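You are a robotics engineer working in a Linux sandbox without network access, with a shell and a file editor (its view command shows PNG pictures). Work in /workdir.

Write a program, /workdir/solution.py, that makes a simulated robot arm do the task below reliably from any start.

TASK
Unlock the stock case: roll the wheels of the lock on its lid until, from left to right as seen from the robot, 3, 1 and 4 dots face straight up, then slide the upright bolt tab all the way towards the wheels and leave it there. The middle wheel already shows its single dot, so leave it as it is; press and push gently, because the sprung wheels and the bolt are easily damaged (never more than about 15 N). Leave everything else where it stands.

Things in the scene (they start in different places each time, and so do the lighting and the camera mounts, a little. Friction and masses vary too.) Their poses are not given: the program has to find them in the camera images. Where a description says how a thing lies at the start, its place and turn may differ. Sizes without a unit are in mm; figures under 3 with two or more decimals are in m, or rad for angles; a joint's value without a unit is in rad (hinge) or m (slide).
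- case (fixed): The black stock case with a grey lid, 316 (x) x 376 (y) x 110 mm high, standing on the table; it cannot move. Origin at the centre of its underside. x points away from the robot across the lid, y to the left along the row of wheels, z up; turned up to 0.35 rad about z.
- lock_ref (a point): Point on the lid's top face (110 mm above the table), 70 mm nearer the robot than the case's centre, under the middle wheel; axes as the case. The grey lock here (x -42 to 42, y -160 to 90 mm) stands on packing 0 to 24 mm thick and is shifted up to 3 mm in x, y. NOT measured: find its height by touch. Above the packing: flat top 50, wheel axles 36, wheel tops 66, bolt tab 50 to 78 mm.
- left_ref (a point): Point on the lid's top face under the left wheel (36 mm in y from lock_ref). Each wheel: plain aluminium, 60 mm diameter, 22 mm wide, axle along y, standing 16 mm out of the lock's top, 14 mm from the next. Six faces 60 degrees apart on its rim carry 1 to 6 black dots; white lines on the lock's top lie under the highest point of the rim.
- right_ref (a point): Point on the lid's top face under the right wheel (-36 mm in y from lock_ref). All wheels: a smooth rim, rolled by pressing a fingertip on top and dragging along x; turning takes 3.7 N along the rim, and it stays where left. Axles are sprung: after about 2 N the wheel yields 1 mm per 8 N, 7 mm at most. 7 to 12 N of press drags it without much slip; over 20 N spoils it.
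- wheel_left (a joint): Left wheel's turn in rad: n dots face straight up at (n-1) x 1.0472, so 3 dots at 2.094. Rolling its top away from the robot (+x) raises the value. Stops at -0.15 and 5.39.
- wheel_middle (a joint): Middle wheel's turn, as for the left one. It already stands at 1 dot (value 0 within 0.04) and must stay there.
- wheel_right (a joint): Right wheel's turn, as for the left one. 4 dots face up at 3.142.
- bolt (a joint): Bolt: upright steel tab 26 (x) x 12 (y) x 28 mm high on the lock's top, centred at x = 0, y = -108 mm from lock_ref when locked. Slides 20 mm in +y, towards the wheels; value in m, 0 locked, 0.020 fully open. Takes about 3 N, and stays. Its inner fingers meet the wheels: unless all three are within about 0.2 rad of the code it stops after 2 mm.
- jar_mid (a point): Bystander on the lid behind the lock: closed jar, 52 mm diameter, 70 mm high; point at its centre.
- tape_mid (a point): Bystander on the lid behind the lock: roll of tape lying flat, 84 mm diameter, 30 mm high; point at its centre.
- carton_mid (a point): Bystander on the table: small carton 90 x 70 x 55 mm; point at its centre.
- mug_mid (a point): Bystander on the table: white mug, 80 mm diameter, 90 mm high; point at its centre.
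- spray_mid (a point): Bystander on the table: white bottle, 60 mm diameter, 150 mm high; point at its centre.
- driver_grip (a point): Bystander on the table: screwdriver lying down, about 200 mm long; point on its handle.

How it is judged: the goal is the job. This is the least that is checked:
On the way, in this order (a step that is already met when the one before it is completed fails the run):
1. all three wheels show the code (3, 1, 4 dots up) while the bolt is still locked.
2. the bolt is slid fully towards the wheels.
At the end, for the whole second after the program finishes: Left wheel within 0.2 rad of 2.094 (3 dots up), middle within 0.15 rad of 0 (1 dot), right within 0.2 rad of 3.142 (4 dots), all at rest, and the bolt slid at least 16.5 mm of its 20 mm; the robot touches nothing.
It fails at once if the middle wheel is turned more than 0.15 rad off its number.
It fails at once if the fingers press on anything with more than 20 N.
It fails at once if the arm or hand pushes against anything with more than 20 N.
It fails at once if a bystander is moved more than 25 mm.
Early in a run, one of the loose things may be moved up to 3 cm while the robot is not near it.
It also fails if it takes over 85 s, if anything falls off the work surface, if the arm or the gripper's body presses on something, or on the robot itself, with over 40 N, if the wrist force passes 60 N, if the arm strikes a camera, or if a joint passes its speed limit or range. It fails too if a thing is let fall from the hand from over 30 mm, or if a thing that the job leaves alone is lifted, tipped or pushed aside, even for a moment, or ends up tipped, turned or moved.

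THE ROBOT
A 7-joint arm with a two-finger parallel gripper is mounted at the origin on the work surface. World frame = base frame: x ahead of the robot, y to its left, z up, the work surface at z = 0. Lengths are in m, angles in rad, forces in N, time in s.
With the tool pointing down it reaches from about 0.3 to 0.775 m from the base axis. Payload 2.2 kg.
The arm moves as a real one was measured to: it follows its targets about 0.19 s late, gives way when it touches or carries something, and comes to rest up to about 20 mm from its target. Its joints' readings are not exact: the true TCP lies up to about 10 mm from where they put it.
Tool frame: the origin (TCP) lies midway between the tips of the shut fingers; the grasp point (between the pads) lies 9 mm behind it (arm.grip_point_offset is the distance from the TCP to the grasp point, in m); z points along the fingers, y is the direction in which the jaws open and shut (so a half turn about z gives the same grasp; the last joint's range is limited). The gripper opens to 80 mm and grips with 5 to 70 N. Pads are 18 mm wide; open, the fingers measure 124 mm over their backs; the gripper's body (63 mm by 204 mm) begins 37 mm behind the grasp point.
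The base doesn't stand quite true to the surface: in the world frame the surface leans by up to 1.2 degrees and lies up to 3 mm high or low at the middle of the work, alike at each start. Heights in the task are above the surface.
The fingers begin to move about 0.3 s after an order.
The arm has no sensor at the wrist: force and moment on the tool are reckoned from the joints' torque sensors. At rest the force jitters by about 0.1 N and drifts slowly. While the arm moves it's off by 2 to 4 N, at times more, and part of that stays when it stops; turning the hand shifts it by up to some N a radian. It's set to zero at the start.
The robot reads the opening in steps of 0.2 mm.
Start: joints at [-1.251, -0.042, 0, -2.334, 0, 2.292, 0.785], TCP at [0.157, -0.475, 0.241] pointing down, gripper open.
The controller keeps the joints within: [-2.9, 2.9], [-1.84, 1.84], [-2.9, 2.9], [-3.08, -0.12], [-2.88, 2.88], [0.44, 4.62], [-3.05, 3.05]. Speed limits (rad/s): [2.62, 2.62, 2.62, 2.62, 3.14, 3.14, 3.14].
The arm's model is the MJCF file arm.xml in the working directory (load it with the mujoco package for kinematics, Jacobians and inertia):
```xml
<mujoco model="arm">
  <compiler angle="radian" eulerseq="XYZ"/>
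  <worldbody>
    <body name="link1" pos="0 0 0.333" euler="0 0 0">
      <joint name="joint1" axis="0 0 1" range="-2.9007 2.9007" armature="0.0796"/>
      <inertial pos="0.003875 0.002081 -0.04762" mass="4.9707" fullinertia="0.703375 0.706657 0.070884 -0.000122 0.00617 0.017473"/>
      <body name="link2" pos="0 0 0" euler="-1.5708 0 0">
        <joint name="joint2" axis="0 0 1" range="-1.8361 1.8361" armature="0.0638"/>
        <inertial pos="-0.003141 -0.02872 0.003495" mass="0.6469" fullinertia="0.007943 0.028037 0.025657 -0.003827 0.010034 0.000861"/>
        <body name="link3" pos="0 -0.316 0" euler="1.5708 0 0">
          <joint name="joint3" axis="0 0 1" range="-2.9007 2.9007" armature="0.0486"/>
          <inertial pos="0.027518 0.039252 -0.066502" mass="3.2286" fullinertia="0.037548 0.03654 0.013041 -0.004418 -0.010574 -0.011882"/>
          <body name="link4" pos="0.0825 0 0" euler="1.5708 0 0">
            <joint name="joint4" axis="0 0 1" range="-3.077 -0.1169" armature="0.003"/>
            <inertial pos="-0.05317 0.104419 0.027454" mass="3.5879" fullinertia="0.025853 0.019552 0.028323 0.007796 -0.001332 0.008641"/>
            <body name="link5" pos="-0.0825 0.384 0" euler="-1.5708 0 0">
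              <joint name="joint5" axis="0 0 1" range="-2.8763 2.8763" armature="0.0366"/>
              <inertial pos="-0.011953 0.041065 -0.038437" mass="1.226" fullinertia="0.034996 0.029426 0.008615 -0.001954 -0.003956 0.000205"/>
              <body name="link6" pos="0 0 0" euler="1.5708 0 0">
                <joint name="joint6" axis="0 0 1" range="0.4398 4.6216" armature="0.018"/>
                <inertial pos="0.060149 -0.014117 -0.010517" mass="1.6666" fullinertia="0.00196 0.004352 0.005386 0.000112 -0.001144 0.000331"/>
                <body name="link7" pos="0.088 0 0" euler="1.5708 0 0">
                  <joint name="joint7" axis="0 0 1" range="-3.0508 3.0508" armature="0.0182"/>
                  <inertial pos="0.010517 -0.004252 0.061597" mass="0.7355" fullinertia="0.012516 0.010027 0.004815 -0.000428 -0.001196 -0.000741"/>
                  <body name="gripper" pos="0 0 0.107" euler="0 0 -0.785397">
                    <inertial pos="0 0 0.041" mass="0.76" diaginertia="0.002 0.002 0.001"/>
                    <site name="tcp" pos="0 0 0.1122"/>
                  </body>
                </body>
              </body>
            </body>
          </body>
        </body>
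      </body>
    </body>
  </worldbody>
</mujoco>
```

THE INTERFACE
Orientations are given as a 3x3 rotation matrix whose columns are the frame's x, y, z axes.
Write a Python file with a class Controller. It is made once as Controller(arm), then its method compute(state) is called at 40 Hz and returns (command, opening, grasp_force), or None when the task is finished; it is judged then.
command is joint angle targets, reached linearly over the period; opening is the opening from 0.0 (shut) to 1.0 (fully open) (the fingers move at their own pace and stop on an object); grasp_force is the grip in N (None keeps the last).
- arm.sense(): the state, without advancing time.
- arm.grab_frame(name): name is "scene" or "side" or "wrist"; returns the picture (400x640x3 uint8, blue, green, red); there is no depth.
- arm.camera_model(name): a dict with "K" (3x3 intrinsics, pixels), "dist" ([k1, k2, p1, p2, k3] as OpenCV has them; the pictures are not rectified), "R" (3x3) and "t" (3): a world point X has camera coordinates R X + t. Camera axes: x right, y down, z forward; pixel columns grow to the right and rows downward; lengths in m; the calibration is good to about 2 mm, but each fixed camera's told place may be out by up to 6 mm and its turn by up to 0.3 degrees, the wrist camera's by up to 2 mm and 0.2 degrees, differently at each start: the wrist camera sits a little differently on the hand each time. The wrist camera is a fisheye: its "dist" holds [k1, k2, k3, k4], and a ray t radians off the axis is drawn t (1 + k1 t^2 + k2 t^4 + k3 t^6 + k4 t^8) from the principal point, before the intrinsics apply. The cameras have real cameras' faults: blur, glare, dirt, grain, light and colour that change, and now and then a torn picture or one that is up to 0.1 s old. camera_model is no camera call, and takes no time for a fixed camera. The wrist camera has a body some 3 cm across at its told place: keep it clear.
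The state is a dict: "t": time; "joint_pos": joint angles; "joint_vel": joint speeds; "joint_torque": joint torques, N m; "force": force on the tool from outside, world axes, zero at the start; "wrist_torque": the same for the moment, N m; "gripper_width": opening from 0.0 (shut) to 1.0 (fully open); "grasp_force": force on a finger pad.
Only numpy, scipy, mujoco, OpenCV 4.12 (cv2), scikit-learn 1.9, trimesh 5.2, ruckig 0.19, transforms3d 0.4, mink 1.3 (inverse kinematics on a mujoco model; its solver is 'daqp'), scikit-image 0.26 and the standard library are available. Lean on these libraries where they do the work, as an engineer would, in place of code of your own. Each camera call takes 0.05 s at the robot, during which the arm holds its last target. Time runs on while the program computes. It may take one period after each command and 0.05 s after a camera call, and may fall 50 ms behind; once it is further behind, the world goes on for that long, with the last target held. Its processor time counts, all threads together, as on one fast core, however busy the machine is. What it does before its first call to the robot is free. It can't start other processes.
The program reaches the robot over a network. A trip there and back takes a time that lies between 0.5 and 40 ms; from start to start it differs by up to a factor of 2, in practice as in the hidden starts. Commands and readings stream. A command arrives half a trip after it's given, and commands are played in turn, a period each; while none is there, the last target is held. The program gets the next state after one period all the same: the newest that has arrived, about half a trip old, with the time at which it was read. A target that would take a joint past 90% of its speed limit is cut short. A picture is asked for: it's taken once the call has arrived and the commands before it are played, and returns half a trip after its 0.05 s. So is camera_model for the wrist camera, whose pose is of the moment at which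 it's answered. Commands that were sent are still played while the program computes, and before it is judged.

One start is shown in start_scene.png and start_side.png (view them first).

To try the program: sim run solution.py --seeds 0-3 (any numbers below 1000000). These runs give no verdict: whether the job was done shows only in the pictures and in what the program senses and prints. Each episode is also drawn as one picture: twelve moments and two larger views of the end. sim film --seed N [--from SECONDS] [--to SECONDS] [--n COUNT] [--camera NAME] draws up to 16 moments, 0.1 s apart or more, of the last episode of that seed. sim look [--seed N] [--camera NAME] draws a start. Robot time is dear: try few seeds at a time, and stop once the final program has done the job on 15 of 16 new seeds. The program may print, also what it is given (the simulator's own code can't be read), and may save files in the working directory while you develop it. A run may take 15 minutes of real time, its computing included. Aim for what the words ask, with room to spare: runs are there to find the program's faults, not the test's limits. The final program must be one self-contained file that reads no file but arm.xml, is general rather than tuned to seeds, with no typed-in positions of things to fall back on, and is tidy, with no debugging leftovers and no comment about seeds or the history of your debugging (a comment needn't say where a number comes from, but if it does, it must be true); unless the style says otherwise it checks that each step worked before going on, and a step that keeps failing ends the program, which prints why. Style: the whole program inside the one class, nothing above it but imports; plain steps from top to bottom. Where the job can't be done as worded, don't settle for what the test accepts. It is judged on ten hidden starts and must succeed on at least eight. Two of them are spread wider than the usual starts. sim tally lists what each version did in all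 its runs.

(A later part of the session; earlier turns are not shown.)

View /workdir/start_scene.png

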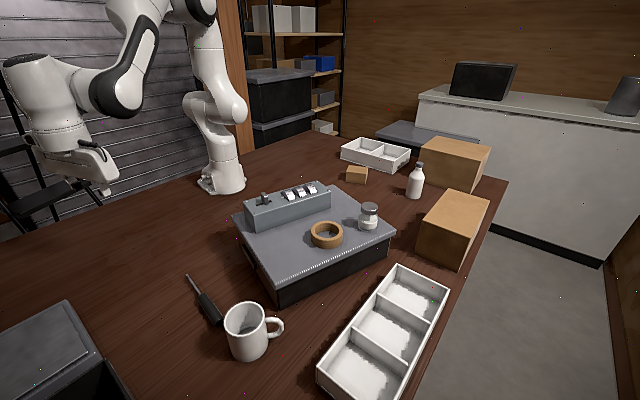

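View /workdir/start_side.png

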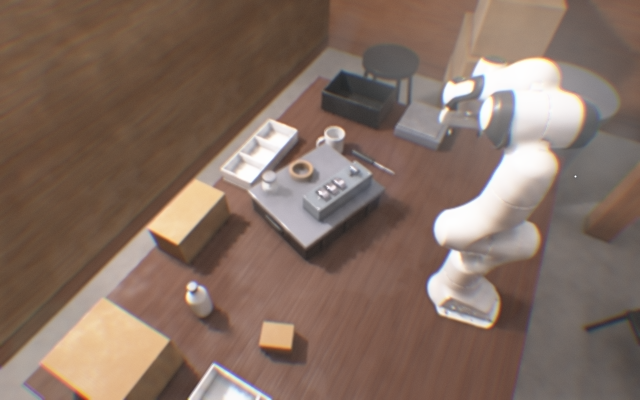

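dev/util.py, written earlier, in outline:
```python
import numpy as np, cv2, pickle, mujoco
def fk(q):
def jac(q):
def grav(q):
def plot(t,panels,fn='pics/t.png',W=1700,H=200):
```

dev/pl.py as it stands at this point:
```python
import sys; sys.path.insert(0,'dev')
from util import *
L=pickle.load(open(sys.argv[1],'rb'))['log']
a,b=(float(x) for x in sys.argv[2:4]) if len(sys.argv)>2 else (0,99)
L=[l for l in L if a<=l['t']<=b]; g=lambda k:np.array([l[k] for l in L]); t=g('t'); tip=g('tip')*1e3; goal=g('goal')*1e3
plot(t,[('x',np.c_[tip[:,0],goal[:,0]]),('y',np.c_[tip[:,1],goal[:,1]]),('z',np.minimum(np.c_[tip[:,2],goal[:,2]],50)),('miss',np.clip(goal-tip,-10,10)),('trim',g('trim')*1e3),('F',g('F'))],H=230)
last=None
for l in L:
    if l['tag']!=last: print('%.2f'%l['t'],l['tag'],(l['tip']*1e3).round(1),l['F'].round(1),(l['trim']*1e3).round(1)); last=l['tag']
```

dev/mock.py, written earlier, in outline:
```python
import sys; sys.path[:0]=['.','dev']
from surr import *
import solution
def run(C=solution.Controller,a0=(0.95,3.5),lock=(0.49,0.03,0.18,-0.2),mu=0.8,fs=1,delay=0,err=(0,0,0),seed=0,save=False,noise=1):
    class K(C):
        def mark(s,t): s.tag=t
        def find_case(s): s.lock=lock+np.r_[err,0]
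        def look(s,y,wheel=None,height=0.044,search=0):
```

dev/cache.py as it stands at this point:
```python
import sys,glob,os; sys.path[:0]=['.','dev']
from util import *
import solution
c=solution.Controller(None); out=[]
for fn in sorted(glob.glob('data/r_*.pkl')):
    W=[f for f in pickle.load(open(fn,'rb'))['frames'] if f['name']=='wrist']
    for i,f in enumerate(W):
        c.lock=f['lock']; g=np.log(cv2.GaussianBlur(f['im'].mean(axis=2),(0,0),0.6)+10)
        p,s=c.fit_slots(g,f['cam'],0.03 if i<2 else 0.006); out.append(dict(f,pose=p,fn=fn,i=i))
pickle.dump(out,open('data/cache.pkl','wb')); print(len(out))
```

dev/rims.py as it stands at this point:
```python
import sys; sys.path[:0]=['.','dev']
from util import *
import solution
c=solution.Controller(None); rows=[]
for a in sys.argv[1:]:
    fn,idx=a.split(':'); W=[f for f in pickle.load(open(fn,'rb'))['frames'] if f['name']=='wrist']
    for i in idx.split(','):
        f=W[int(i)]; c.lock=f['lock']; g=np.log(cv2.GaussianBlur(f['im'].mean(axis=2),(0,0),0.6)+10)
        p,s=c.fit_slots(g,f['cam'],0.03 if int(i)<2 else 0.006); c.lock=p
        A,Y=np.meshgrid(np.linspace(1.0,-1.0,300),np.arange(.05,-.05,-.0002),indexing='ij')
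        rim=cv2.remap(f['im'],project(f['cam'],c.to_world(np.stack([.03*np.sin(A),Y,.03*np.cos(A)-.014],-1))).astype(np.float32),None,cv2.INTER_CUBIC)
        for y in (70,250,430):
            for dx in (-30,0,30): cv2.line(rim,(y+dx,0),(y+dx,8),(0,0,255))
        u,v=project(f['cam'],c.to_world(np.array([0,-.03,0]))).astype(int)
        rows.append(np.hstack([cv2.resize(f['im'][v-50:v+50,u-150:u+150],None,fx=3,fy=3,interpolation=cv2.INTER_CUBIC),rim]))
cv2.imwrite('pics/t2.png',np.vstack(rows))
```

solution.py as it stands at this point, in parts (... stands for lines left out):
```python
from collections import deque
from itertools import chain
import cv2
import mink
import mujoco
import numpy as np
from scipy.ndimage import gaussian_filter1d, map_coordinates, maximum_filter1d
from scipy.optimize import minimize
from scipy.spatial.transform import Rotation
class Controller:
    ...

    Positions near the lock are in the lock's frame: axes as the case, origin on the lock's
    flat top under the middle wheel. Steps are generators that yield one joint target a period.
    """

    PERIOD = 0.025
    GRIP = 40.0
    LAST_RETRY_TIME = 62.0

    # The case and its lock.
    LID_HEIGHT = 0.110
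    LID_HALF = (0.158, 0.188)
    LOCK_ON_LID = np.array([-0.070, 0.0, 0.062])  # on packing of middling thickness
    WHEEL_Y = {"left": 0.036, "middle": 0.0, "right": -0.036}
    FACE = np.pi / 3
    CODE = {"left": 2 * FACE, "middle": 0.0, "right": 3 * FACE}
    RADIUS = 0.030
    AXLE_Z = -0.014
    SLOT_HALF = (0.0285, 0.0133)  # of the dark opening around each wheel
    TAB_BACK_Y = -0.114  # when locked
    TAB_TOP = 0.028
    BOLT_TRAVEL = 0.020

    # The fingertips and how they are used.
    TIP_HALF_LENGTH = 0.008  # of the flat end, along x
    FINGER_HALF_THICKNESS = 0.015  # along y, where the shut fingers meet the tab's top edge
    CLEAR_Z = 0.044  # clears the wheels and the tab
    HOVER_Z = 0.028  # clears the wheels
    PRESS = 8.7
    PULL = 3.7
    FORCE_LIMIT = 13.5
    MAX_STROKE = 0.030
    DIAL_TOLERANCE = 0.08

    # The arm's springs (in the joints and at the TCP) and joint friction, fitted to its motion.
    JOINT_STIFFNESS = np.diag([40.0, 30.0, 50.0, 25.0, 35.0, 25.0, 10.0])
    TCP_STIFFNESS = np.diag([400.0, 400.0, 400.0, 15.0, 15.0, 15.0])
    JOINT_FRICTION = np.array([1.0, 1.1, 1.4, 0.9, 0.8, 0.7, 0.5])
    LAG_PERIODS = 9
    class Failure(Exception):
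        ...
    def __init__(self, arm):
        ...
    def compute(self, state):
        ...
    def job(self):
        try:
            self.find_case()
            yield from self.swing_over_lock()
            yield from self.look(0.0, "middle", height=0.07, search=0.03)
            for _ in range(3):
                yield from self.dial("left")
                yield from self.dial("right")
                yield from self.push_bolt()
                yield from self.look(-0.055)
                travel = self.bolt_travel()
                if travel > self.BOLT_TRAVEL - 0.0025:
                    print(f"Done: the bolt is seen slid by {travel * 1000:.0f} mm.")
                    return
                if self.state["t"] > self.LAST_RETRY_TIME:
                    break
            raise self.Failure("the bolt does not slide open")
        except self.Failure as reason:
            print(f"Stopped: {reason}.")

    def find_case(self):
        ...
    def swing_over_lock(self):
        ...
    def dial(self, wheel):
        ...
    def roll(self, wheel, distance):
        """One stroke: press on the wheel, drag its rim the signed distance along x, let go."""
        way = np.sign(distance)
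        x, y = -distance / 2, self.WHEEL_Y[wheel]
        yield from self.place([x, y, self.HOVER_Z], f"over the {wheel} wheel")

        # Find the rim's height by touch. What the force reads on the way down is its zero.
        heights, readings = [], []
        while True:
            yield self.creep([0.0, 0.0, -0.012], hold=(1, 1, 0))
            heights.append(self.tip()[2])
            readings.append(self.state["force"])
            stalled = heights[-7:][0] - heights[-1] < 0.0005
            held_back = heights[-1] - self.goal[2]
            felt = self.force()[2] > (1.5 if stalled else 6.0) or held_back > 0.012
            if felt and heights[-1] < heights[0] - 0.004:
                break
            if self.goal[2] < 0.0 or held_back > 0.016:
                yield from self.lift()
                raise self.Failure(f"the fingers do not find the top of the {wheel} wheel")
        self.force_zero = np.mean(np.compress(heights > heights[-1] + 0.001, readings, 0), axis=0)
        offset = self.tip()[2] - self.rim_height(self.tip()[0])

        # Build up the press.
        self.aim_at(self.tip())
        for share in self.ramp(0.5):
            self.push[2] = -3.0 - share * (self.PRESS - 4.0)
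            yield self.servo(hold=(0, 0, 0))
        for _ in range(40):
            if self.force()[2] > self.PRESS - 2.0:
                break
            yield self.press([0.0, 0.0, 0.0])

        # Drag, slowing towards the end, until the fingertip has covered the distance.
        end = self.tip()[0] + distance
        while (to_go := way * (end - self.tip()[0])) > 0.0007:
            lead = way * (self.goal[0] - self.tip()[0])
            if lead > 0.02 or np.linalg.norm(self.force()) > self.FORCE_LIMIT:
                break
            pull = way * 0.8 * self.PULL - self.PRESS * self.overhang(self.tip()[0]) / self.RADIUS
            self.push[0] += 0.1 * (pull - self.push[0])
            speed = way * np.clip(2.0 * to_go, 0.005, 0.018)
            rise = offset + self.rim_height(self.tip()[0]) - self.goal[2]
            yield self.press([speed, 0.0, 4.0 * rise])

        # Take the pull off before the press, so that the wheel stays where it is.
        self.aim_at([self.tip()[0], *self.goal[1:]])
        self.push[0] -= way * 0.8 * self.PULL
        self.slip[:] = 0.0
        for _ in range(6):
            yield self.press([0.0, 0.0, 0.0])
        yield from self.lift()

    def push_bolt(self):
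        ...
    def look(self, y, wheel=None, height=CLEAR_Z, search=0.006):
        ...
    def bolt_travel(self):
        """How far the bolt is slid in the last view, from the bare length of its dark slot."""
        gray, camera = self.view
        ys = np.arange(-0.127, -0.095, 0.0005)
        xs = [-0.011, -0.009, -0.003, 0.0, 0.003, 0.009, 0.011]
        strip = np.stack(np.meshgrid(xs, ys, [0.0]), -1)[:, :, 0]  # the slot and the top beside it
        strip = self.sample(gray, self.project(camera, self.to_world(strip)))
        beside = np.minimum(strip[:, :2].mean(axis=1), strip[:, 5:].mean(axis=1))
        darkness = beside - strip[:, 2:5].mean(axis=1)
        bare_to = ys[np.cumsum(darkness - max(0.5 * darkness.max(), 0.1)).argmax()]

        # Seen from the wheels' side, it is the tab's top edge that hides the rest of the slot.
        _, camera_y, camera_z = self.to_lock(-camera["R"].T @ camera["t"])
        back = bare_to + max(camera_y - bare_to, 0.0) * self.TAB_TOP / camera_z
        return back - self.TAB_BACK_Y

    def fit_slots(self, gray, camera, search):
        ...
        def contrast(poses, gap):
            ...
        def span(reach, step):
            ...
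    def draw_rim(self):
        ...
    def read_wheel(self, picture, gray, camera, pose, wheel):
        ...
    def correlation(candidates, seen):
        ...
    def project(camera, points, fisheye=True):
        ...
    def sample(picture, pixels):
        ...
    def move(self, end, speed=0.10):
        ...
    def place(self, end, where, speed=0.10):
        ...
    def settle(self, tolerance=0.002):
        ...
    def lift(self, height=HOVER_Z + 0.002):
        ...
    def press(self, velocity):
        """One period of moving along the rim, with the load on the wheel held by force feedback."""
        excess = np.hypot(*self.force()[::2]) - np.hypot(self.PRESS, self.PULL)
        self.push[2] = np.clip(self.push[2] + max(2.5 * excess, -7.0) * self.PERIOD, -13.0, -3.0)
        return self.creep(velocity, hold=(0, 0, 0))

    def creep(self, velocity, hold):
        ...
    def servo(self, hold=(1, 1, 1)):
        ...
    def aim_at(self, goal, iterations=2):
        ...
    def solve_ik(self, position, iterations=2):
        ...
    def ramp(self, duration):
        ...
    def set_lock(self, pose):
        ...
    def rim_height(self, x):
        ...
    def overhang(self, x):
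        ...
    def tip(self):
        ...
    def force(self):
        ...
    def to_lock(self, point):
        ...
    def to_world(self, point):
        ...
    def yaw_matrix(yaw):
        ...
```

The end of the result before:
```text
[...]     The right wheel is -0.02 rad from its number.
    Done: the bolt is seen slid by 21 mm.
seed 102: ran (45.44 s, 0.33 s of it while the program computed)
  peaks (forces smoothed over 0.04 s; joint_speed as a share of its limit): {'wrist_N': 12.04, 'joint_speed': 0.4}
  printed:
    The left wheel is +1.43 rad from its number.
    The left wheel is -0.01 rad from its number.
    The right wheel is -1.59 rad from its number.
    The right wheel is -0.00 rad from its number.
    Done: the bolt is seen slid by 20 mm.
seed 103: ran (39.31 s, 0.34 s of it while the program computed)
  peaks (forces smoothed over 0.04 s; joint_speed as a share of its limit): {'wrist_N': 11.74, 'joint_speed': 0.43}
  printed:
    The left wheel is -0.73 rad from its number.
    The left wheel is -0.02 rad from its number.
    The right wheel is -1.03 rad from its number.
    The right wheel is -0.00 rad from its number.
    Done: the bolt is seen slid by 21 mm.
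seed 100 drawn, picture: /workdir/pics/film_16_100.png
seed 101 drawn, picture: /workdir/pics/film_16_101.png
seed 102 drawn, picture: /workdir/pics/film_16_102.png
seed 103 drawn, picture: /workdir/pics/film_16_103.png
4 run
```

```bash
cd /workdir; sim run solution.py --seeds 104-107
```

```text
seed 104: ran (60.18 s, 0.42 s of it while the program computed)
  peaks (forces smoothed over 0.04 s; joint_speed as a share of its limit): {'wrist_N': 12.08, 'joint_speed': 0.45}
  printed:
    The left wheel is -0.38 rad from its number.
    The left wheel is -0.00 rad from its number.
    The right wheel is -0.96 rad from its number.
    The right wheel is +0.02 rad from its number.
    The left wheel is -0.00 rad from its number.
    The right wheel is +0.02 rad from its number.
    The left wheel is -0.00 rad from its number.
    The right wheel is +0.02 rad from its number.
    Stopped: the bolt does not slide open.
seed 105: ran (38.65 s, 0.39 s of it while the program computed)
  peaks (forces smoothed over 0.04 s; joint_speed as a share of its limit): {'wrist_N': 11.39, 'joint_speed': 0.43}
  printed:
    The left wheel is +0.32 rad from its number.
    The left wheel is -0.00 rad from its number.
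    The right wheel is -1.01 rad from its number.
    The right wheel is +0.02 rad from its number.
    Done: the bolt is seen slid by 21 mm.
seed 106: ran (34.4 s, 0.4 s of it while the program computed)
  peaks (forces smoothed over 0.04 s; joint_speed as a share of its limit): {'wrist_N': 11.78, 'joint_speed': 0.37}
  printed:
    The left wheel is -0.93 rad from its number.
    The left wheel is +0.03 rad from its number.
    The right wheel is -0.66 rad from its number.
    The right wheel is +0.02 rad from its number.
    Done: the bolt is seen slid by 21 mm.
seed 107: ran (44.53 s, 0.4 s of it while the program computed)
  peaks (forces smoothed over 0.04 s; joint_speed as a share of its limit): {'wrist_N': 13.27, 'joint_speed': 0.39}
  printed:
    The left wheel is -1.08 rad from its number.
    The left wheel is +0.02 rad from its number.
    The right wheel is -1.33 rad from its number.
    The right wheel is +0.02 rad from its number.
    Done: the bolt is seen slid by 21 mm.
seed 104 drawn, picture: /workdir/pics/film_20_104.png
seed 105 drawn, picture: /workdir/pics/film_20_105.png
seed 106 drawn, picture: /workdir/pics/film_20_106.png
seed 107 drawn, picture: /workdir/pics/film_20_107.png
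4 run
```

View /workdir/pics/film_20_104.png

```bash
cd /workdir; cat dev/sol_hooks.py dev/tail.py > dev/dbg.py; sed -i 's/LAST_RETRY_TIME = 62.0/LAST_RETRY_TIME = 0.0/' dev/dbg.py; sim run dev/dbg.py --seeds 104
```

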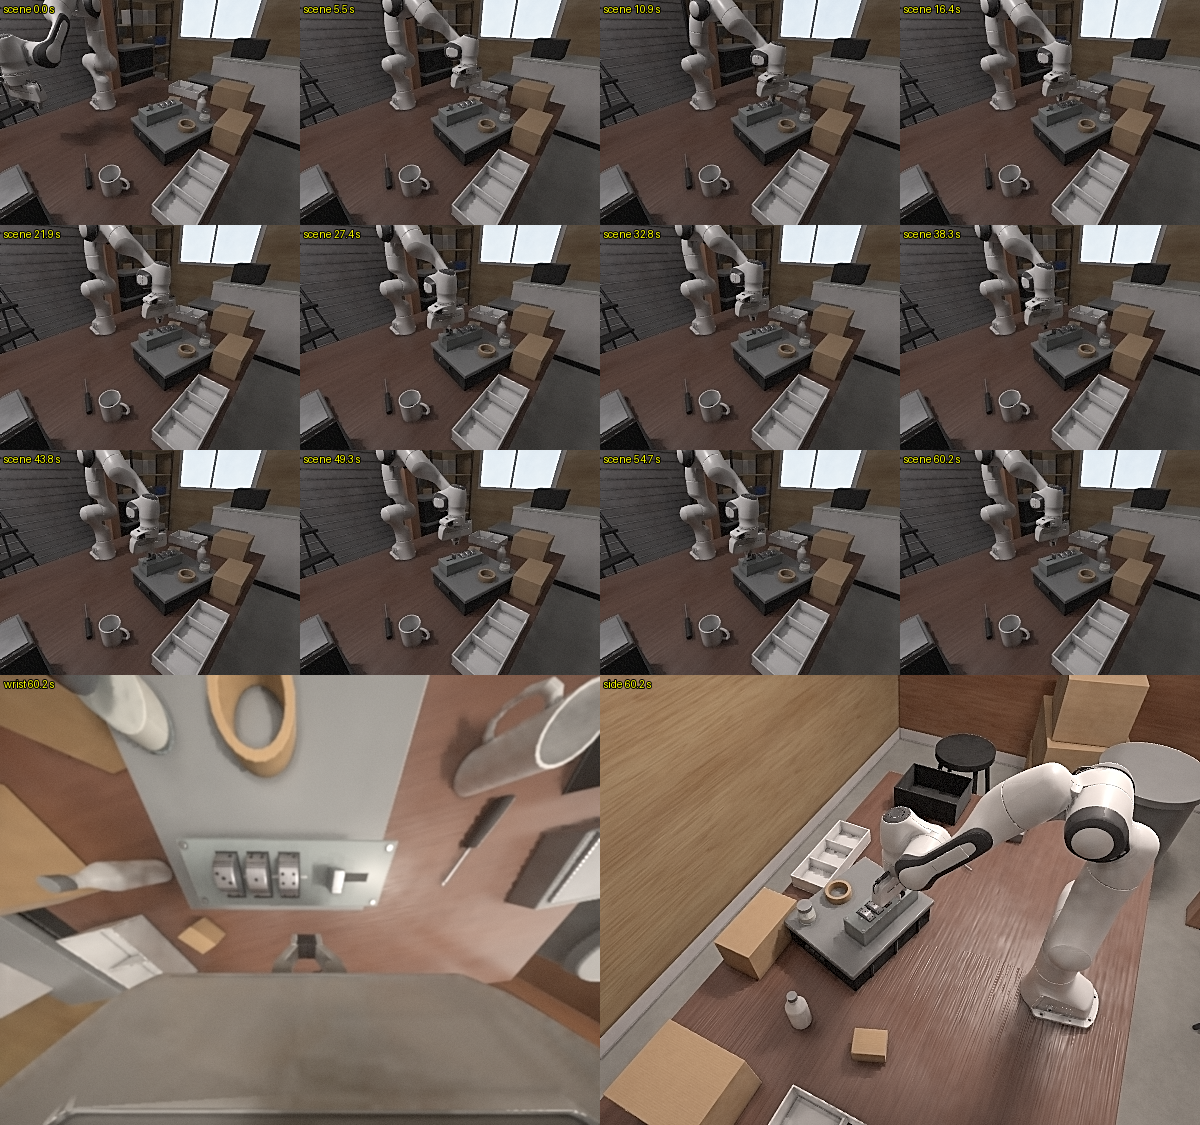

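```text
seed 104: ran (33.95 s, 0.42 s of it while the program computed)
  peaks (forces smoothed over 0.04 s; joint_speed as a share of its limit): {'wrist_N': 12.08, 'joint_speed': 0.45}
  printed:
    case 0.48323077 -0.24999999999999944 0.04 0.044
    look 3.7 [ 0.5385  0.0519  0.1852 -0.3025] 0.77 middle -0.03 m 1.03 lead 0.26
    look 4.0 [ 0.5385  0.0519  0.1852 -0.3027] 0.77 middle -0.03 m 1.02 lead 0.26
    look 5.3 [ 0.5369  0.0529  0.1849 -0.3024] 0.74 left 1.73 m 1.11 lead 0.31
    look 5.4 [ 0.537   0.0532  0.185  -0.3022] 0.75 left 1.71 m 1.14 lead 0.31
    The left wheel is -0.38 rad from its number.
    offset -0.0006
    look 12.5 [ 0.5368  0.053   0.1844 -0.3041] 0.73 left 2.09 m 1.11 lead 0.25
    look 12.6 [ 0.5369  0.0529  0.1846 -0.3031] 0.73 left 2.09 m 1.13 lead 0.24
    The left wheel is -0.00 rad from its number.
    look 14.0 [ 0.5395  0.0516  0.1847 -0.2992] 0.92 right 2.18 m 1.10 lead 0.16
    look 14.1 [ 0.5395  0.0515  0.1847 -0.299 ] 0.92 right 2.18 m 1.09 lead 0.15
    The right wheel is -0.96 rad from its number.
    offset -0.0013
    look 22.4 [ 0.5395  0.0514  0.185  -0.2987] 0.92 right 3.16 m 1.06 lead 0.17
    look 22.5 [ 0.5395  0.0515  0.1849 -0.2979] 0.92 right 3.16 m 1.07 lead 0.17
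    The right wheel is +0.02 rad from its number.
    bolt [-0.002  -0.1075  0.0149] [-2.2887 -7.0499  1.2164]
    look 32.5 [ 0.5403  0.0512  0.1845 -0.2967] 0.94 None 0.0 m 1.07 lead 0.17
    look 32.5 [ 0.5403  0.0512  0.1844 -0.2969] 0.94 None 0.0 m 1.07 lead 0.17
    travel 0.017051562120532646 1.0949836
    Stopped: the bolt does not slide open.
    data/r_0.3483_0.0565.pkl
seed 104 drawn, picture: /workdir/pics/film_21_104.png
1 run
```

```bash
cd /workdir; python dev/cache.py; cat > dev/bolt.py <<'E'
import sys; sys.path[:0]=['.','dev']
from util import *
import solution
c=solution.Controller(None); T=[]
D=pickle.load(open('data/cache.pkl','rb'))
for f in D:
    c.lock=f['pose']; p=f['im'].astype(np.float32); g=np.log(cv2.GaussianBlur(p.mean(axis=2),(0,0),0.6)+10); c.view=g,f['cam']
    cy=1e3*c.to_lock(-f['cam']['R'].T@f['cam']['t'])[1]
    if cy<-25 and f['i']%2:
        tr=1e3*c.bolt_travel(); print(f['fn'],f['i'],'camy %.0f travel %.1f'%(cy,tr))
        X,Y=np.meshgrid(np.arange(.025,-.025,-.00025),np.arange(-.07,-.145,-.00025),indexing='ij')
        im=cv2.remap(f['im'],project(f['cam'],c.to_world(np.stack([X,Y,0*X],-1))).astype(np.float32),None,cv2.INTER_CUBIC)[:200,:300].copy()
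        cv2.putText(im,'%s %.1f'%(f['fn'][7:13],tr),(2,14),0,.5,(0,0,255)); T.append(im)
T+=[0*T[0]]*(-len(T)%5); cv2.imwrite('pics/t2.png',np.vstack([np.hstack(T[i:i+5]) for i in range(0,len(T),5)]))
E
python dev/bolt.py
```

View /workdir/pics/t2.png

```text
99
data/r_0.3361_0.0490.pkl 7 camy -29 travel 7.5
data/r_0.3361_0.0490.pkl 9 camy -30 travel 7.0
data/r_0.3361_0.0490.pkl 11 camy -49 travel 21.1
data/r_0.3483_0.0565.pkl 7 camy -29 travel 7.4
data/r_0.3483_0.0565.pkl 9 camy -30 travel 7.2
data/r_0.3483_0.0565.pkl 11 camy -49 travel 17.0
data/r_0.3486_0.0898.pkl 7 camy -28 travel 7.6
data/r_0.3486_0.0898.pkl 9 camy -30 travel 7.2
data/r_0.3486_0.0898.pkl 11 camy -49 travel 20.7
data/r_0.3617_0.0814.pkl 9 camy -54 travel 20.2
data/r_0.3739_0.0608.pkl 7 camy -29 travel 7.4
data/r_0.3739_0.0608.pkl 9 camy -30 travel 7.4
data/r_0.3739_0.0608.pkl 11 camy -48 travel 20.0
data/r_0.3755_0.0631.pkl 5 camy -29 travel 7.6
data/r_0.3755_0.0631.pkl 7 camy -30 travel 7.3
data/r_0.3755_0.0631.pkl 9 camy -48 travel 20.8
data/r_0.3876_0.0990.pkl 9 camy -34 travel 6.7
data/r_0.3876_0.0990.pkl 11 camy -28 travel 8.0
data/r_0.3876_0.0990.pkl 13 camy -57 travel 2.0
data/r_0.3876_0.0990.pkl 15 camy -51 travel 21.2
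data/r_0.3953_0.0549.pkl 7 camy -54 travel 21.2
data/r_0.3953_0.0549.pkl 9 camy -40 travel 21.3
data/r_0.3953_0.0549.pkl 11 camy -40 travel 21.3
data/r_0.3953_0.0549.pkl 13 camy -65 travel 20.8
```

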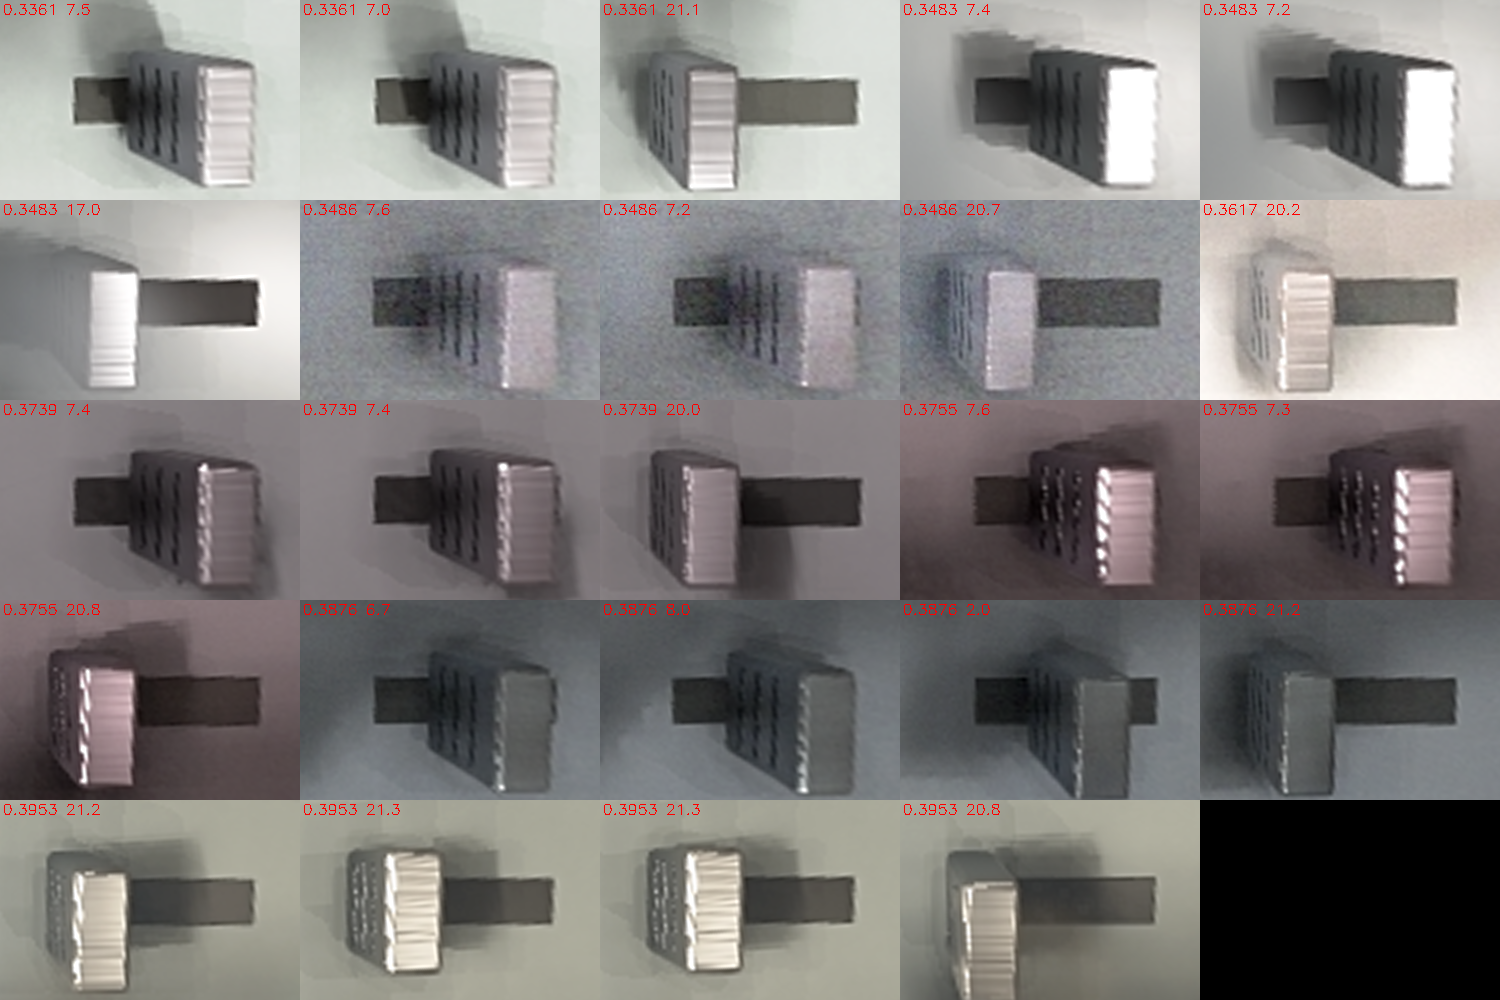

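```bash
cd /workdir; sed -i 's/max(0.5 \* darkness.max(), 0.1)/max(0.2 * darkness.max(), 0.08)/' solution.py dev/sol_hooks.py; python dev/bolt.py | awk '{printf "%s ", $NF}'; echo
```

```text
32.4 32.0 21.5 32.4 7.2 20.6 32.6 32.1 21.1 20.6 32.3 32.3 20.8 7.6 7.3 21.2 31.5 32.8 26.8 21.6 21.6 21.7 21.7 21.2
```

```bash
cd /workdir; python - <<'E'
for fn in ('solution.py','dev/sol_hooks.py'):
    s=open(fn).read()
    a='''        darkness = beside - strip[:, 2:5].mean(axis=1)
        bare_to = ys[np.cumsum(darkness - max(0.2 * darkness.max(), 0.08)).argmax()]
'''
    b='''        darkness = gaussian_filter1d(beside - strip[:, 2:5].mean(axis=1), 1.0)
        covered = darkness < max(0.2 * darkness.max(), 0.08)
        bare_to = ys[covered.argmax()]  # where the bare stretch from the slot's far end stops
'''
    assert a in s; open(fn,'w').write(s.replace(a,b))
E
python dev/bolt.py | awk '{printf "%s ", $NF}'; echo
```

```text
7.5 7.0 21.9 7.4 7.2 21.0 7.6 7.2 21.5 21.0 7.4 7.4 21.2 7.6 7.3 21.6 6.7 8.0 2.0 22.0 22.0 22.1 22.1 21.6
```

```bash
cd /workdir; sed -i 's/self.BOLT_TRAVEL - 0.0025/self.BOLT_TRAVEL - 0.001/' solution.py dev/sol_hooks.py; sim run solution.py --seeds 200-203 | tee dev/v1.txt | grep -v drawn
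```

```text
seed 200: ran (39.29 s, 0.43 s of it while the program computed)
  peaks (forces smoothed over 0.04 s; joint_speed as a share of its limit): {'wrist_N': 11.99, 'joint_speed': 0.52}
  printed:
    The left wheel is +1.10 rad from its number.
    The left wheel is +0.03 rad from its number.
    The right wheel is -0.91 rad from its number.
    The right wheel is +0.02 rad from its number.
    Done: the bolt is seen slid by 22 mm.
seed 201: ran (39.01 s, 0.37 s of it while the program computed)
  peaks (forces smoothed over 0.04 s; joint_speed as a share of its limit): {'wrist_N': 12.08, 'joint_speed': 0.38}
  printed:
    The left wheel is -0.81 rad from its number.
    The left wheel is -0.00 rad from its number.
    The right wheel is -1.17 rad from its number.
    The right wheel is -0.00 rad from its number.
    Done: the bolt is seen slid by 21 mm.
seed 202: ran (34.51 s, 0.38 s of it while the program computed)
  peaks (forces smoothed over 0.04 s; joint_speed as a share of its limit): {'wrist_N': 13.48, 'joint_speed': 0.48}
  printed:
    The left wheel is -0.99 rad from its number.
    The left wheel is +0.02 rad from its number.
    The right wheel is -0.66 rad from its number.
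    The right wheel is -0.00 rad from its number.
    Done: the bolt is seen slid by 21 mm.
seed 203: ran (26.92 s, 0.28 s of it while the program computed)
  peaks (forces smoothed over 0.04 s; joint_speed as a share of its limit): {'wrist_N': 14.27, 'joint_speed': 0.37}
  printed:
    The left wheel is +0.02 rad from its number.
    The right wheel is -0.98 rad from its number.
    The right wheel is -0.00 rad from its number.
    Done: the bolt is seen slid by 22 mm.
4 run
```

```bash
cd /workdir; cat dev/sol_hooks.py dev/tail.py > dev/dbg.py; sim run dev/dbg.py --seeds 203 | tee /tmp/o | grep -v look; python dev/pl.py $(grep -o 'data/r_.*pkl' /tmp/o) 7 18
```

View /workdir/pics/t.png

```text
seed 203: ran (26.62 s, 0.42 s of it while the program computed)
  peaks (forces smoothed over 0.04 s; joint_speed as a share of its limit): {'wrist_N': 13.4, 'joint_speed': 0.37}
  printed:
    case 0.44806743 0.07500000000000084 -0.012 -0.044
    The left wheel is +0.02 rad from its number.
    The right wheel is -0.98 rad from its number.
    offset 0.0011
    The right wheel is -0.00 rad from its number.
    bolt [ 0.0009 -0.1071  0.0139] [ 1.1813 -7.0736 -0.3754]
    travel 0.021731152170946455 0.6398271
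    Done: the bolt is seen slid by 22 mm.
    data/r_0.3953_0.0754.pkl
seed 203 drawn, picture: /workdir/pics/film_26_203.png
1 run
7.00 approach [-56.6 -34.6  44.5] [-1.5  0.1 -0.7] [ 1.9 -1.9  4.7]
8.80 touch [-14.  -36.1  27.7] [0. 0. 0.] [-1.1  0.1  5.7]
10.22 press [-14.1 -36.1  16.5] [-1.6 -0.   1.7] [ 0.5 -0.2  5.7]
11.10 drag [-14.4 -36.1  15.4] [-1.3 -1.2  6.8] [ 0.5 -0.2  5.7]
13.00 relax [ 14.4 -35.1  16. ] [-3.3  1.1  9.8] [ 0.5 -0.2  5.7]
13.15 lift [ 15.  -35.1  15.8] [-2.5  0.4  9.7] [ 0.5 -0.2  5.7]
13.70 look [ 16.4 -35.3  22.6] [0.5 1.2 0.9] [-0.4 -0.   6.4]
15.23 behind [-58.7 -34.8  44.2] [-0.1  0.9  1.4] [-4.8 -0.9  5.5]
```

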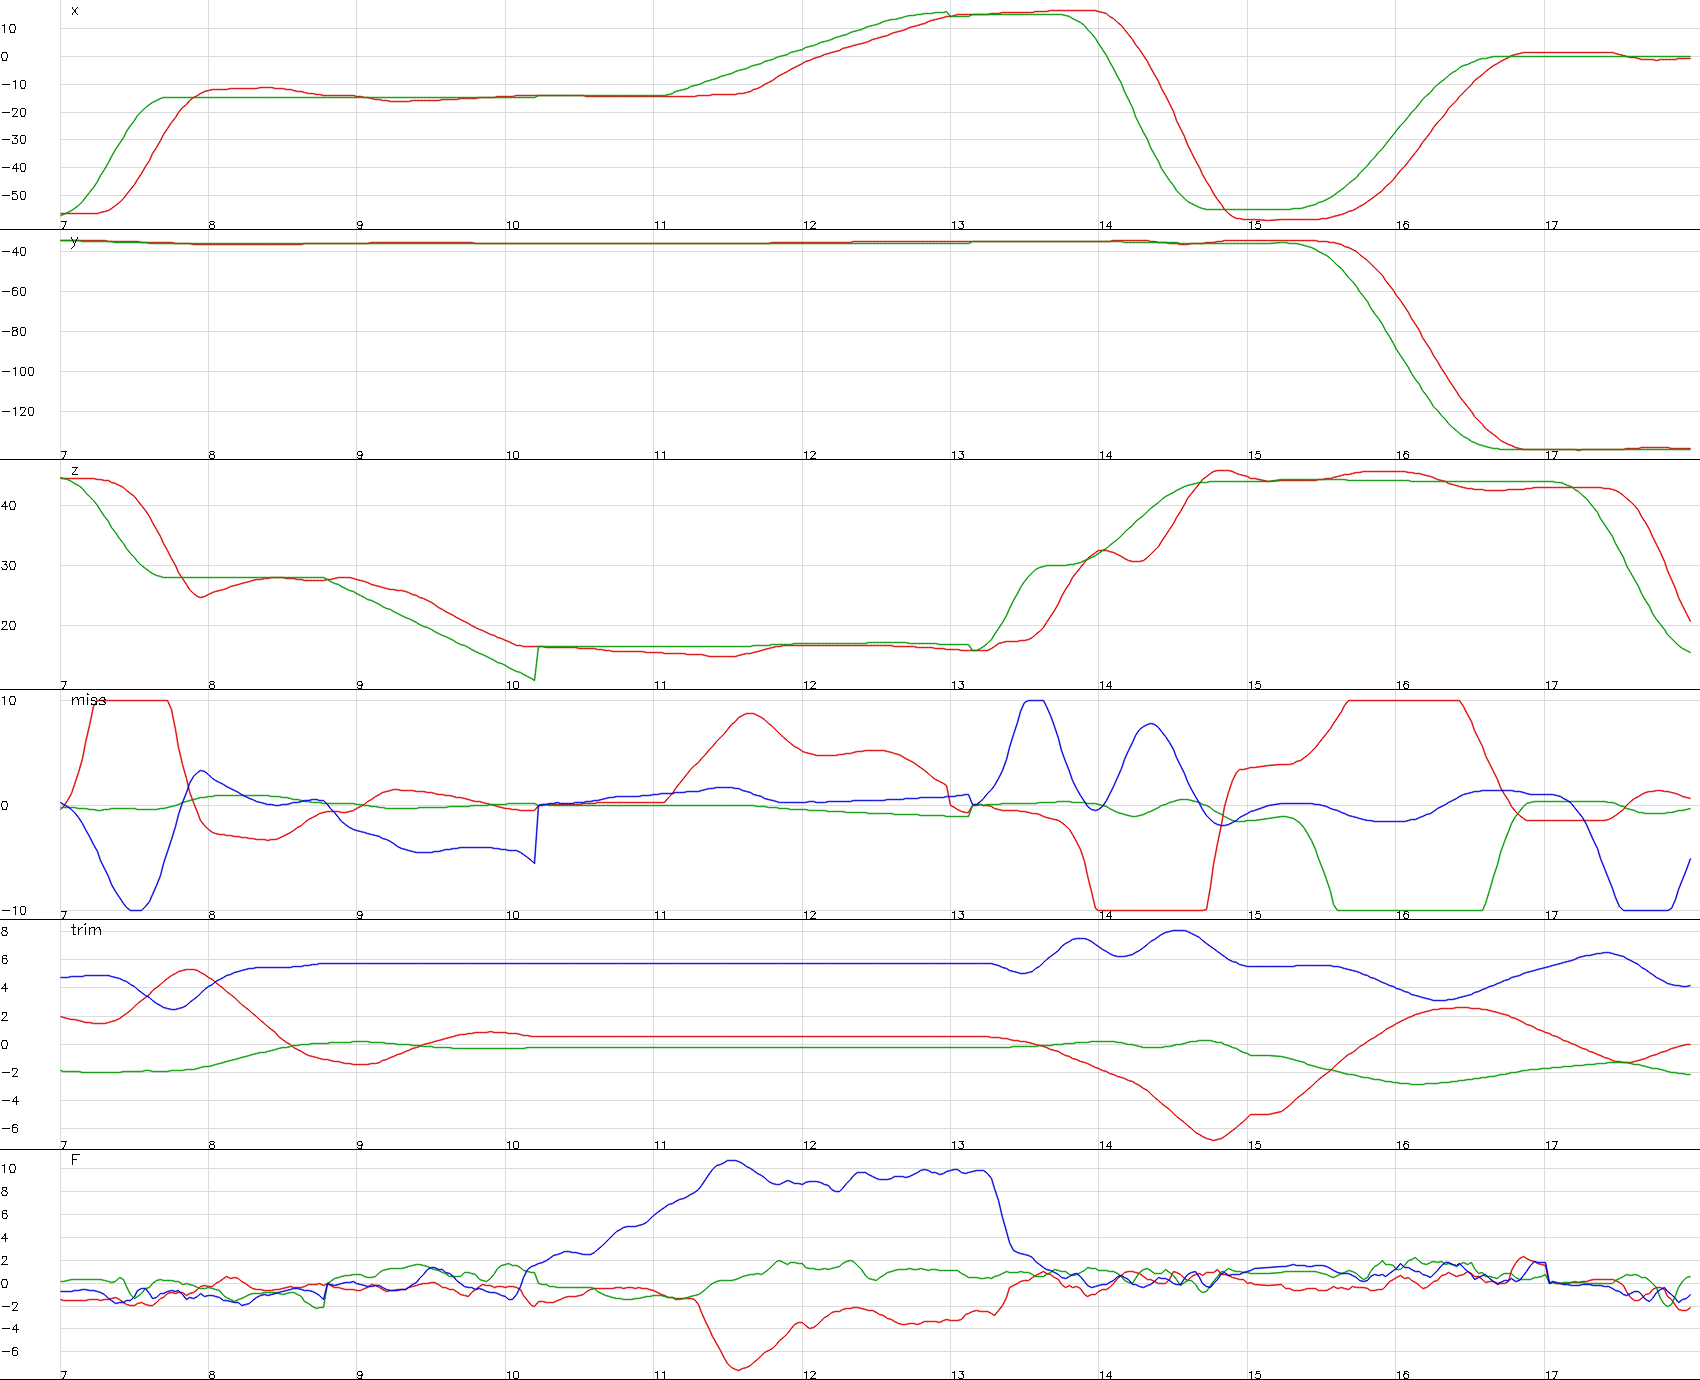

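```bash
cd /workdir; cat > dev/var.py <<'E'
import sys,io,contextlib; sys.path[:0]=['.','dev']
from mock import *
from multiprocessing import Pool
src=open('dev/sol_hooks.py').read()
V={'now':[],
 'A':[('self.PRESS - 2.0','self.PRESS - 3.7')],
 'B':[('self.PRESS - 2.0','self.PRESS - 3.7'),('MAX_STROKE = 0.030','MAX_STROKE = 0.027'),('-distance / 2','-0.42 * distance')],
 'C':[('self.PRESS - 2.0','self.PRESS - 3.7'),('MAX_STROKE = 0.030','MAX_STROKE = 0.027'),('-distance / 2','-0.42 * distance'),('max(2.5 * excess, -7.0)','max(2.5 * excess, -3.0)'),('PRESS = 8.7','PRESS = 8.5')]}
def go(k):
    s=src
    for a,b in V[k]: assert a in s; s=s.replace(a,b)
    ns={}; exec(s,ns); C=ns['Controller']; d=C.MAX_STROKE/.03*.98; o=io.StringIO(); l,r=2.094,3.142
    with contextlib.redirect_stdout(o):
        run(C,a0=(l-d,r+d)); run(C,a0=(l+d,r-d),fs=0.7,err=(.003,.002,.003),seed=1); run(C,a0=(l+d,r-d),fs=1.3,err=(-.003,-.002,-.003),seed=2,delay=.03)
        run(C,a0=(l-d,r+d),mu=0.55,err=(-.003,0,0),lock=(.40,-.1,.165,.3),seed=3); run(C,a0=(l+.12,r-.12),mu=.6,lock=(.58,.1,.185,-.6),seed=4,noise=2); run(C,a0=(5.24,0),seed=5)
    return k+'\n'+'\n'.join(x for x in o.getvalue().splitlines() if x[:2] in('t ','St'))
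print(*Pool(4).map(go,V),sep='\n')
E
OMP_NUM_THREADS=1 python dev/var.py
```

```text
now
t 33.0 {'touch': 3.5, 'press': 7.0, 'drag': 11.6, 'relax': 9.2, 'lift': 9.6, 'push': 7.4, 'back': 8.0} [0.0, 1.11, 2.12, 4.12, 3.12, 0.0]
t 32.9 {'touch': 3.5, 'press': 7.3, 'drag': 11.0, 'relax': 9.2, 'lift': 9.1, 'push': 7.0, 'back': 7.6} [0.0, 3.07, 2.11, 2.16, 3.19, 0.0]
t 40.6 {'touch': 4.0, 'press': 7.0, 'drag': 12.9, 'relax': 9.8, 'lift': 10.1, 'push': 7.2, 'back': 8.0} [0.0, 3.07, 1.98, 2.1, 2.16, 3.18, 0.0]
t 31.0 {'touch': 4.0, 'press': 6.9, 'drag': 13.1, 'relax': 9.1, 'lift': 9.7, 'push': 7.2, 'back': 7.8} [0.0, 1.11, 2.09, 4.12, 3.11, 0.0]
t 29.1 {'touch': 3.1, 'press': 6.9, 'drag': 10.5, 'relax': 9.8, 'lift': 9.3, 'push': 7.0, 'back': 7.6} [0.0, 2.21, 2.11, 3.02, 3.14, 0.0]
t 72.9 {'touch': 3.7, 'press': 7.1, 'drag': 11.5, 'relax': 9.4, 'lift': 9.2, 'push': 7.3, 'back': 7.9} [0.0, 5.24, 2.12, 0.0, 3.23, 3.17, 0.0]
A
t 32.7 {'touch': 3.5, 'press': 6.3, 'drag': 11.3, 'relax': 8.7, 'lift': 9.1, 'push': 7.4, 'back': 8.0} [0.0, 1.11, 2.12, 4.12, 3.12, 0.0]
t 32.9 {'touch': 3.5, 'press': 7.3, 'drag': 11.0, 'relax': 9.2, 'lift': 9.1, 'push': 7.0, 'back': 7.6} [0.0, 3.07, 2.11, 2.16, 3.19, 0.0]
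t 40.0 {'touch': 4.0, 'press': 5.9, 'drag': 12.4, 'relax': 9.7, 'lift': 9.6, 'push': 7.5, 'back': 8.3} [0.0, 3.07, 1.98, 2.11, 2.16, 3.18, 0.0]
t 31.0 {'touch': 4.0, 'press': 6.7, 'drag': 13.0, 'relax': 9.1, 'lift': 9.8, 'push': 7.3, 'back': 8.0} [0.0, 1.11, 2.09, 4.12, 3.1, 0.0]
t 29.1 {'touch': 3.1, 'press': 6.6, 'drag': 10.2, 'relax': 9.8, 'lift': 9.3, 'push': 7.3, 'back': 7.9} [0.0, 2.21, 2.11, 3.02, 3.14, 0.0]
t 71.4 {'touch': 3.7, 'press': 6.6, 'drag': 10.6, 'relax': 9.5, 'lift': 9.3, 'push': 7.3, 'back': 7.8} [0.0, 5.24, 2.12, 0.0, 3.24, 3.16, 0.0]
B
t 32.1 {'touch': 3.2, 'press': 6.1, 'drag': 10.3, 'relax': 9.0, 'lift': 9.4, 'push': 7.3, 'back': 7.8} [0.0, 1.21, 2.13, 4.02, 3.12, 0.0]
t 32.5 {'touch': 3.4, 'press': 7.3, 'drag': 10.1, 'relax': 8.8, 'lift': 8.7, 'push': 7.3, 'back': 7.8} [0.0, 2.98, 2.1, 2.26, 3.19, 0.0]
t 39.5 {'touch': 4.2, 'press': 5.9, 'drag': 11.3, 'relax': 9.7, 'lift': 9.8, 'push': 7.5, 'back': 8.4} [0.0, 2.98, 1.99, 2.1, 2.26, 3.19, 0.0]
t 30.8 {'touch': 3.9, 'press': 6.8, 'drag': 11.7, 'relax': 11.9, 'lift': 9.9, 'push': 7.5, 'back': 8.1} [0.0, 1.21, 2.1, 4.02, 3.11, 0.0]
t 29.1 {'touch': 3.1, 'press': 6.6, 'drag': 10.2, 'relax': 9.8, 'lift': 9.3, 'push': 7.2, 'back': 7.7} [0.0, 2.21, 2.11, 3.02, 3.14, 0.0]
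t 71.1 {'touch': 3.5, 'press': 6.6, 'drag': 10.1, 'relax': 9.5, 'lift': 9.6, 'push': 7.1, 'back': 7.7} [0.0, 5.24, 2.04, 0.0, 3.27, 3.16, 0.0]
C
t 32.1 {'touch': 3.2, 'press': 6.0, 'drag': 9.4, 'relax': 8.7, 'lift': 9.2, 'push': 7.3, 'back': 7.8} [0.0, 1.21, 2.12, 4.02, 3.12, 0.0]
t 32.5 {'touch': 3.4, 'press': 7.1, 'drag': 9.7, 'relax': 8.6, 'lift': 8.4, 'push': 7.3, 'back': 7.8} [0.0, 2.98, 2.1, 2.26, 3.19, 0.0]
t 39.5 {'touch': 4.2, 'press': 5.7, 'drag': 10.3, 'relax': 9.5, 'lift': 9.6, 'push': 7.5, 'back': 8.4} [0.0, 2.98, 1.99, 2.1, 2.26, 3.19, 0.0]
t 30.8 {'touch': 3.9, 'press': 6.6, 'drag': 11.1, 'relax': 8.9, 'lift': 9.7, 'push': 7.5, 'back': 8.1} [0.0, 1.21, 2.1, 4.02, 3.12, 0.0]
t 29.1 {'touch': 3.1, 'press': 6.4, 'drag': 9.6, 'relax': 9.6, 'lift': 9.0, 'push': 7.2, 'back': 7.7} [0.0, 2.21, 2.11, 3.02, 3.15, 0.0]
t 71.2 {'touch': 3.5, 'press': 6.5, 'drag': 9.6, 'relax': 9.3, 'lift': 9.3, 'push': 7.3, 'back': 7.8} [0.0, 5.24, 2.05, 0.0, 3.27, 3.16, 0.0]
```

```bash
cd /workdir; python - <<'E'
for fn in ('solution.py','dev/sol_hooks.py'):
    s=open(fn).read()
    for a,b in [('self.PRESS - 2.0','self.PRESS - self.PULL'),('MAX_STROKE = 0.030','MAX_STROKE = 0.027'),('-distance / 2, self.WHEEL_Y[wheel]','-0.42 * distance, self.WHEEL_Y[wheel]  # climbing the rim takes the most force'),('max(2.5 * excess, -7.0)','max(2.5 * excess, -3.0)'),('PRESS = 8.7','PRESS = 8.5'),('# Build up the press.','# Build up the press. Part of it stays in the sticking joints until the drag begins.')]:
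        assert s.count(a)==1,a; s=s.replace(a,b)
    open(fn,'w').write(s)
E
md5sum solution.py; sim run solution.py --seeds 300-303 | tee dev/v1.txt | grep -v 'drawn\|printed'
```

```text
8c38edf16a74408ae23fa6901fff0fe4  solution.py
seed 300: ran (39.71 s, 0.41 s of it while the program computed)
  peaks (forces smoothed over 0.04 s; joint_speed as a share of its limit): {'wrist_N': 11.14, 'joint_speed': 0.4}
    The left wheel is +1.30 rad from its number.
    The left wheel is -0.03 rad from its number.
    The right wheel is -0.80 rad from its number.
    The right wheel is -0.00 rad from its number.
    Done: the bolt is seen slid by 22 mm.
seed 301: ran (33.29 s, 0.4 s of it while the program computed)
  peaks (forces smoothed over 0.04 s; joint_speed as a share of its limit): {'wrist_N': 9.79, 'joint_speed': 0.4}
    The left wheel is -0.41 rad from its number.
    The left wheel is -0.00 rad from its number.
    The right wheel is -0.84 rad from its number.
    The right wheel is -0.00 rad from its number.
    Done: the bolt is seen slid by 21 mm.
seed 302: ran (44.53 s, 0.32 s of it while the program computed)
  peaks (forces smoothed over 0.04 s; joint_speed as a share of its limit): {'wrist_N': 9.54, 'joint_speed': 0.38}
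    The left wheel is +1.17 rad from its number.
    The left wheel is -0.03 rad from its number.
    The right wheel is -0.99 rad from its number.
    The right wheel is -0.02 rad from its number.
    Done: the bolt is seen slid by 21 mm.
seed 303: ran (38.47 s, 0.41 s of it while the program computed)
  peaks (forces smoothed over 0.04 s; joint_speed as a share of its limit): {'wrist_N': 9.52, 'joint_speed': 0.33}
    The left wheel is +0.52 rad from its number.
    The left wheel is -0.00 rad from its number.
    The right wheel is -0.94 rad from its number.
    The right wheel is +0.02 rad from its number.
    Done: the bolt is seen slid by 21 mm.
4 run
```

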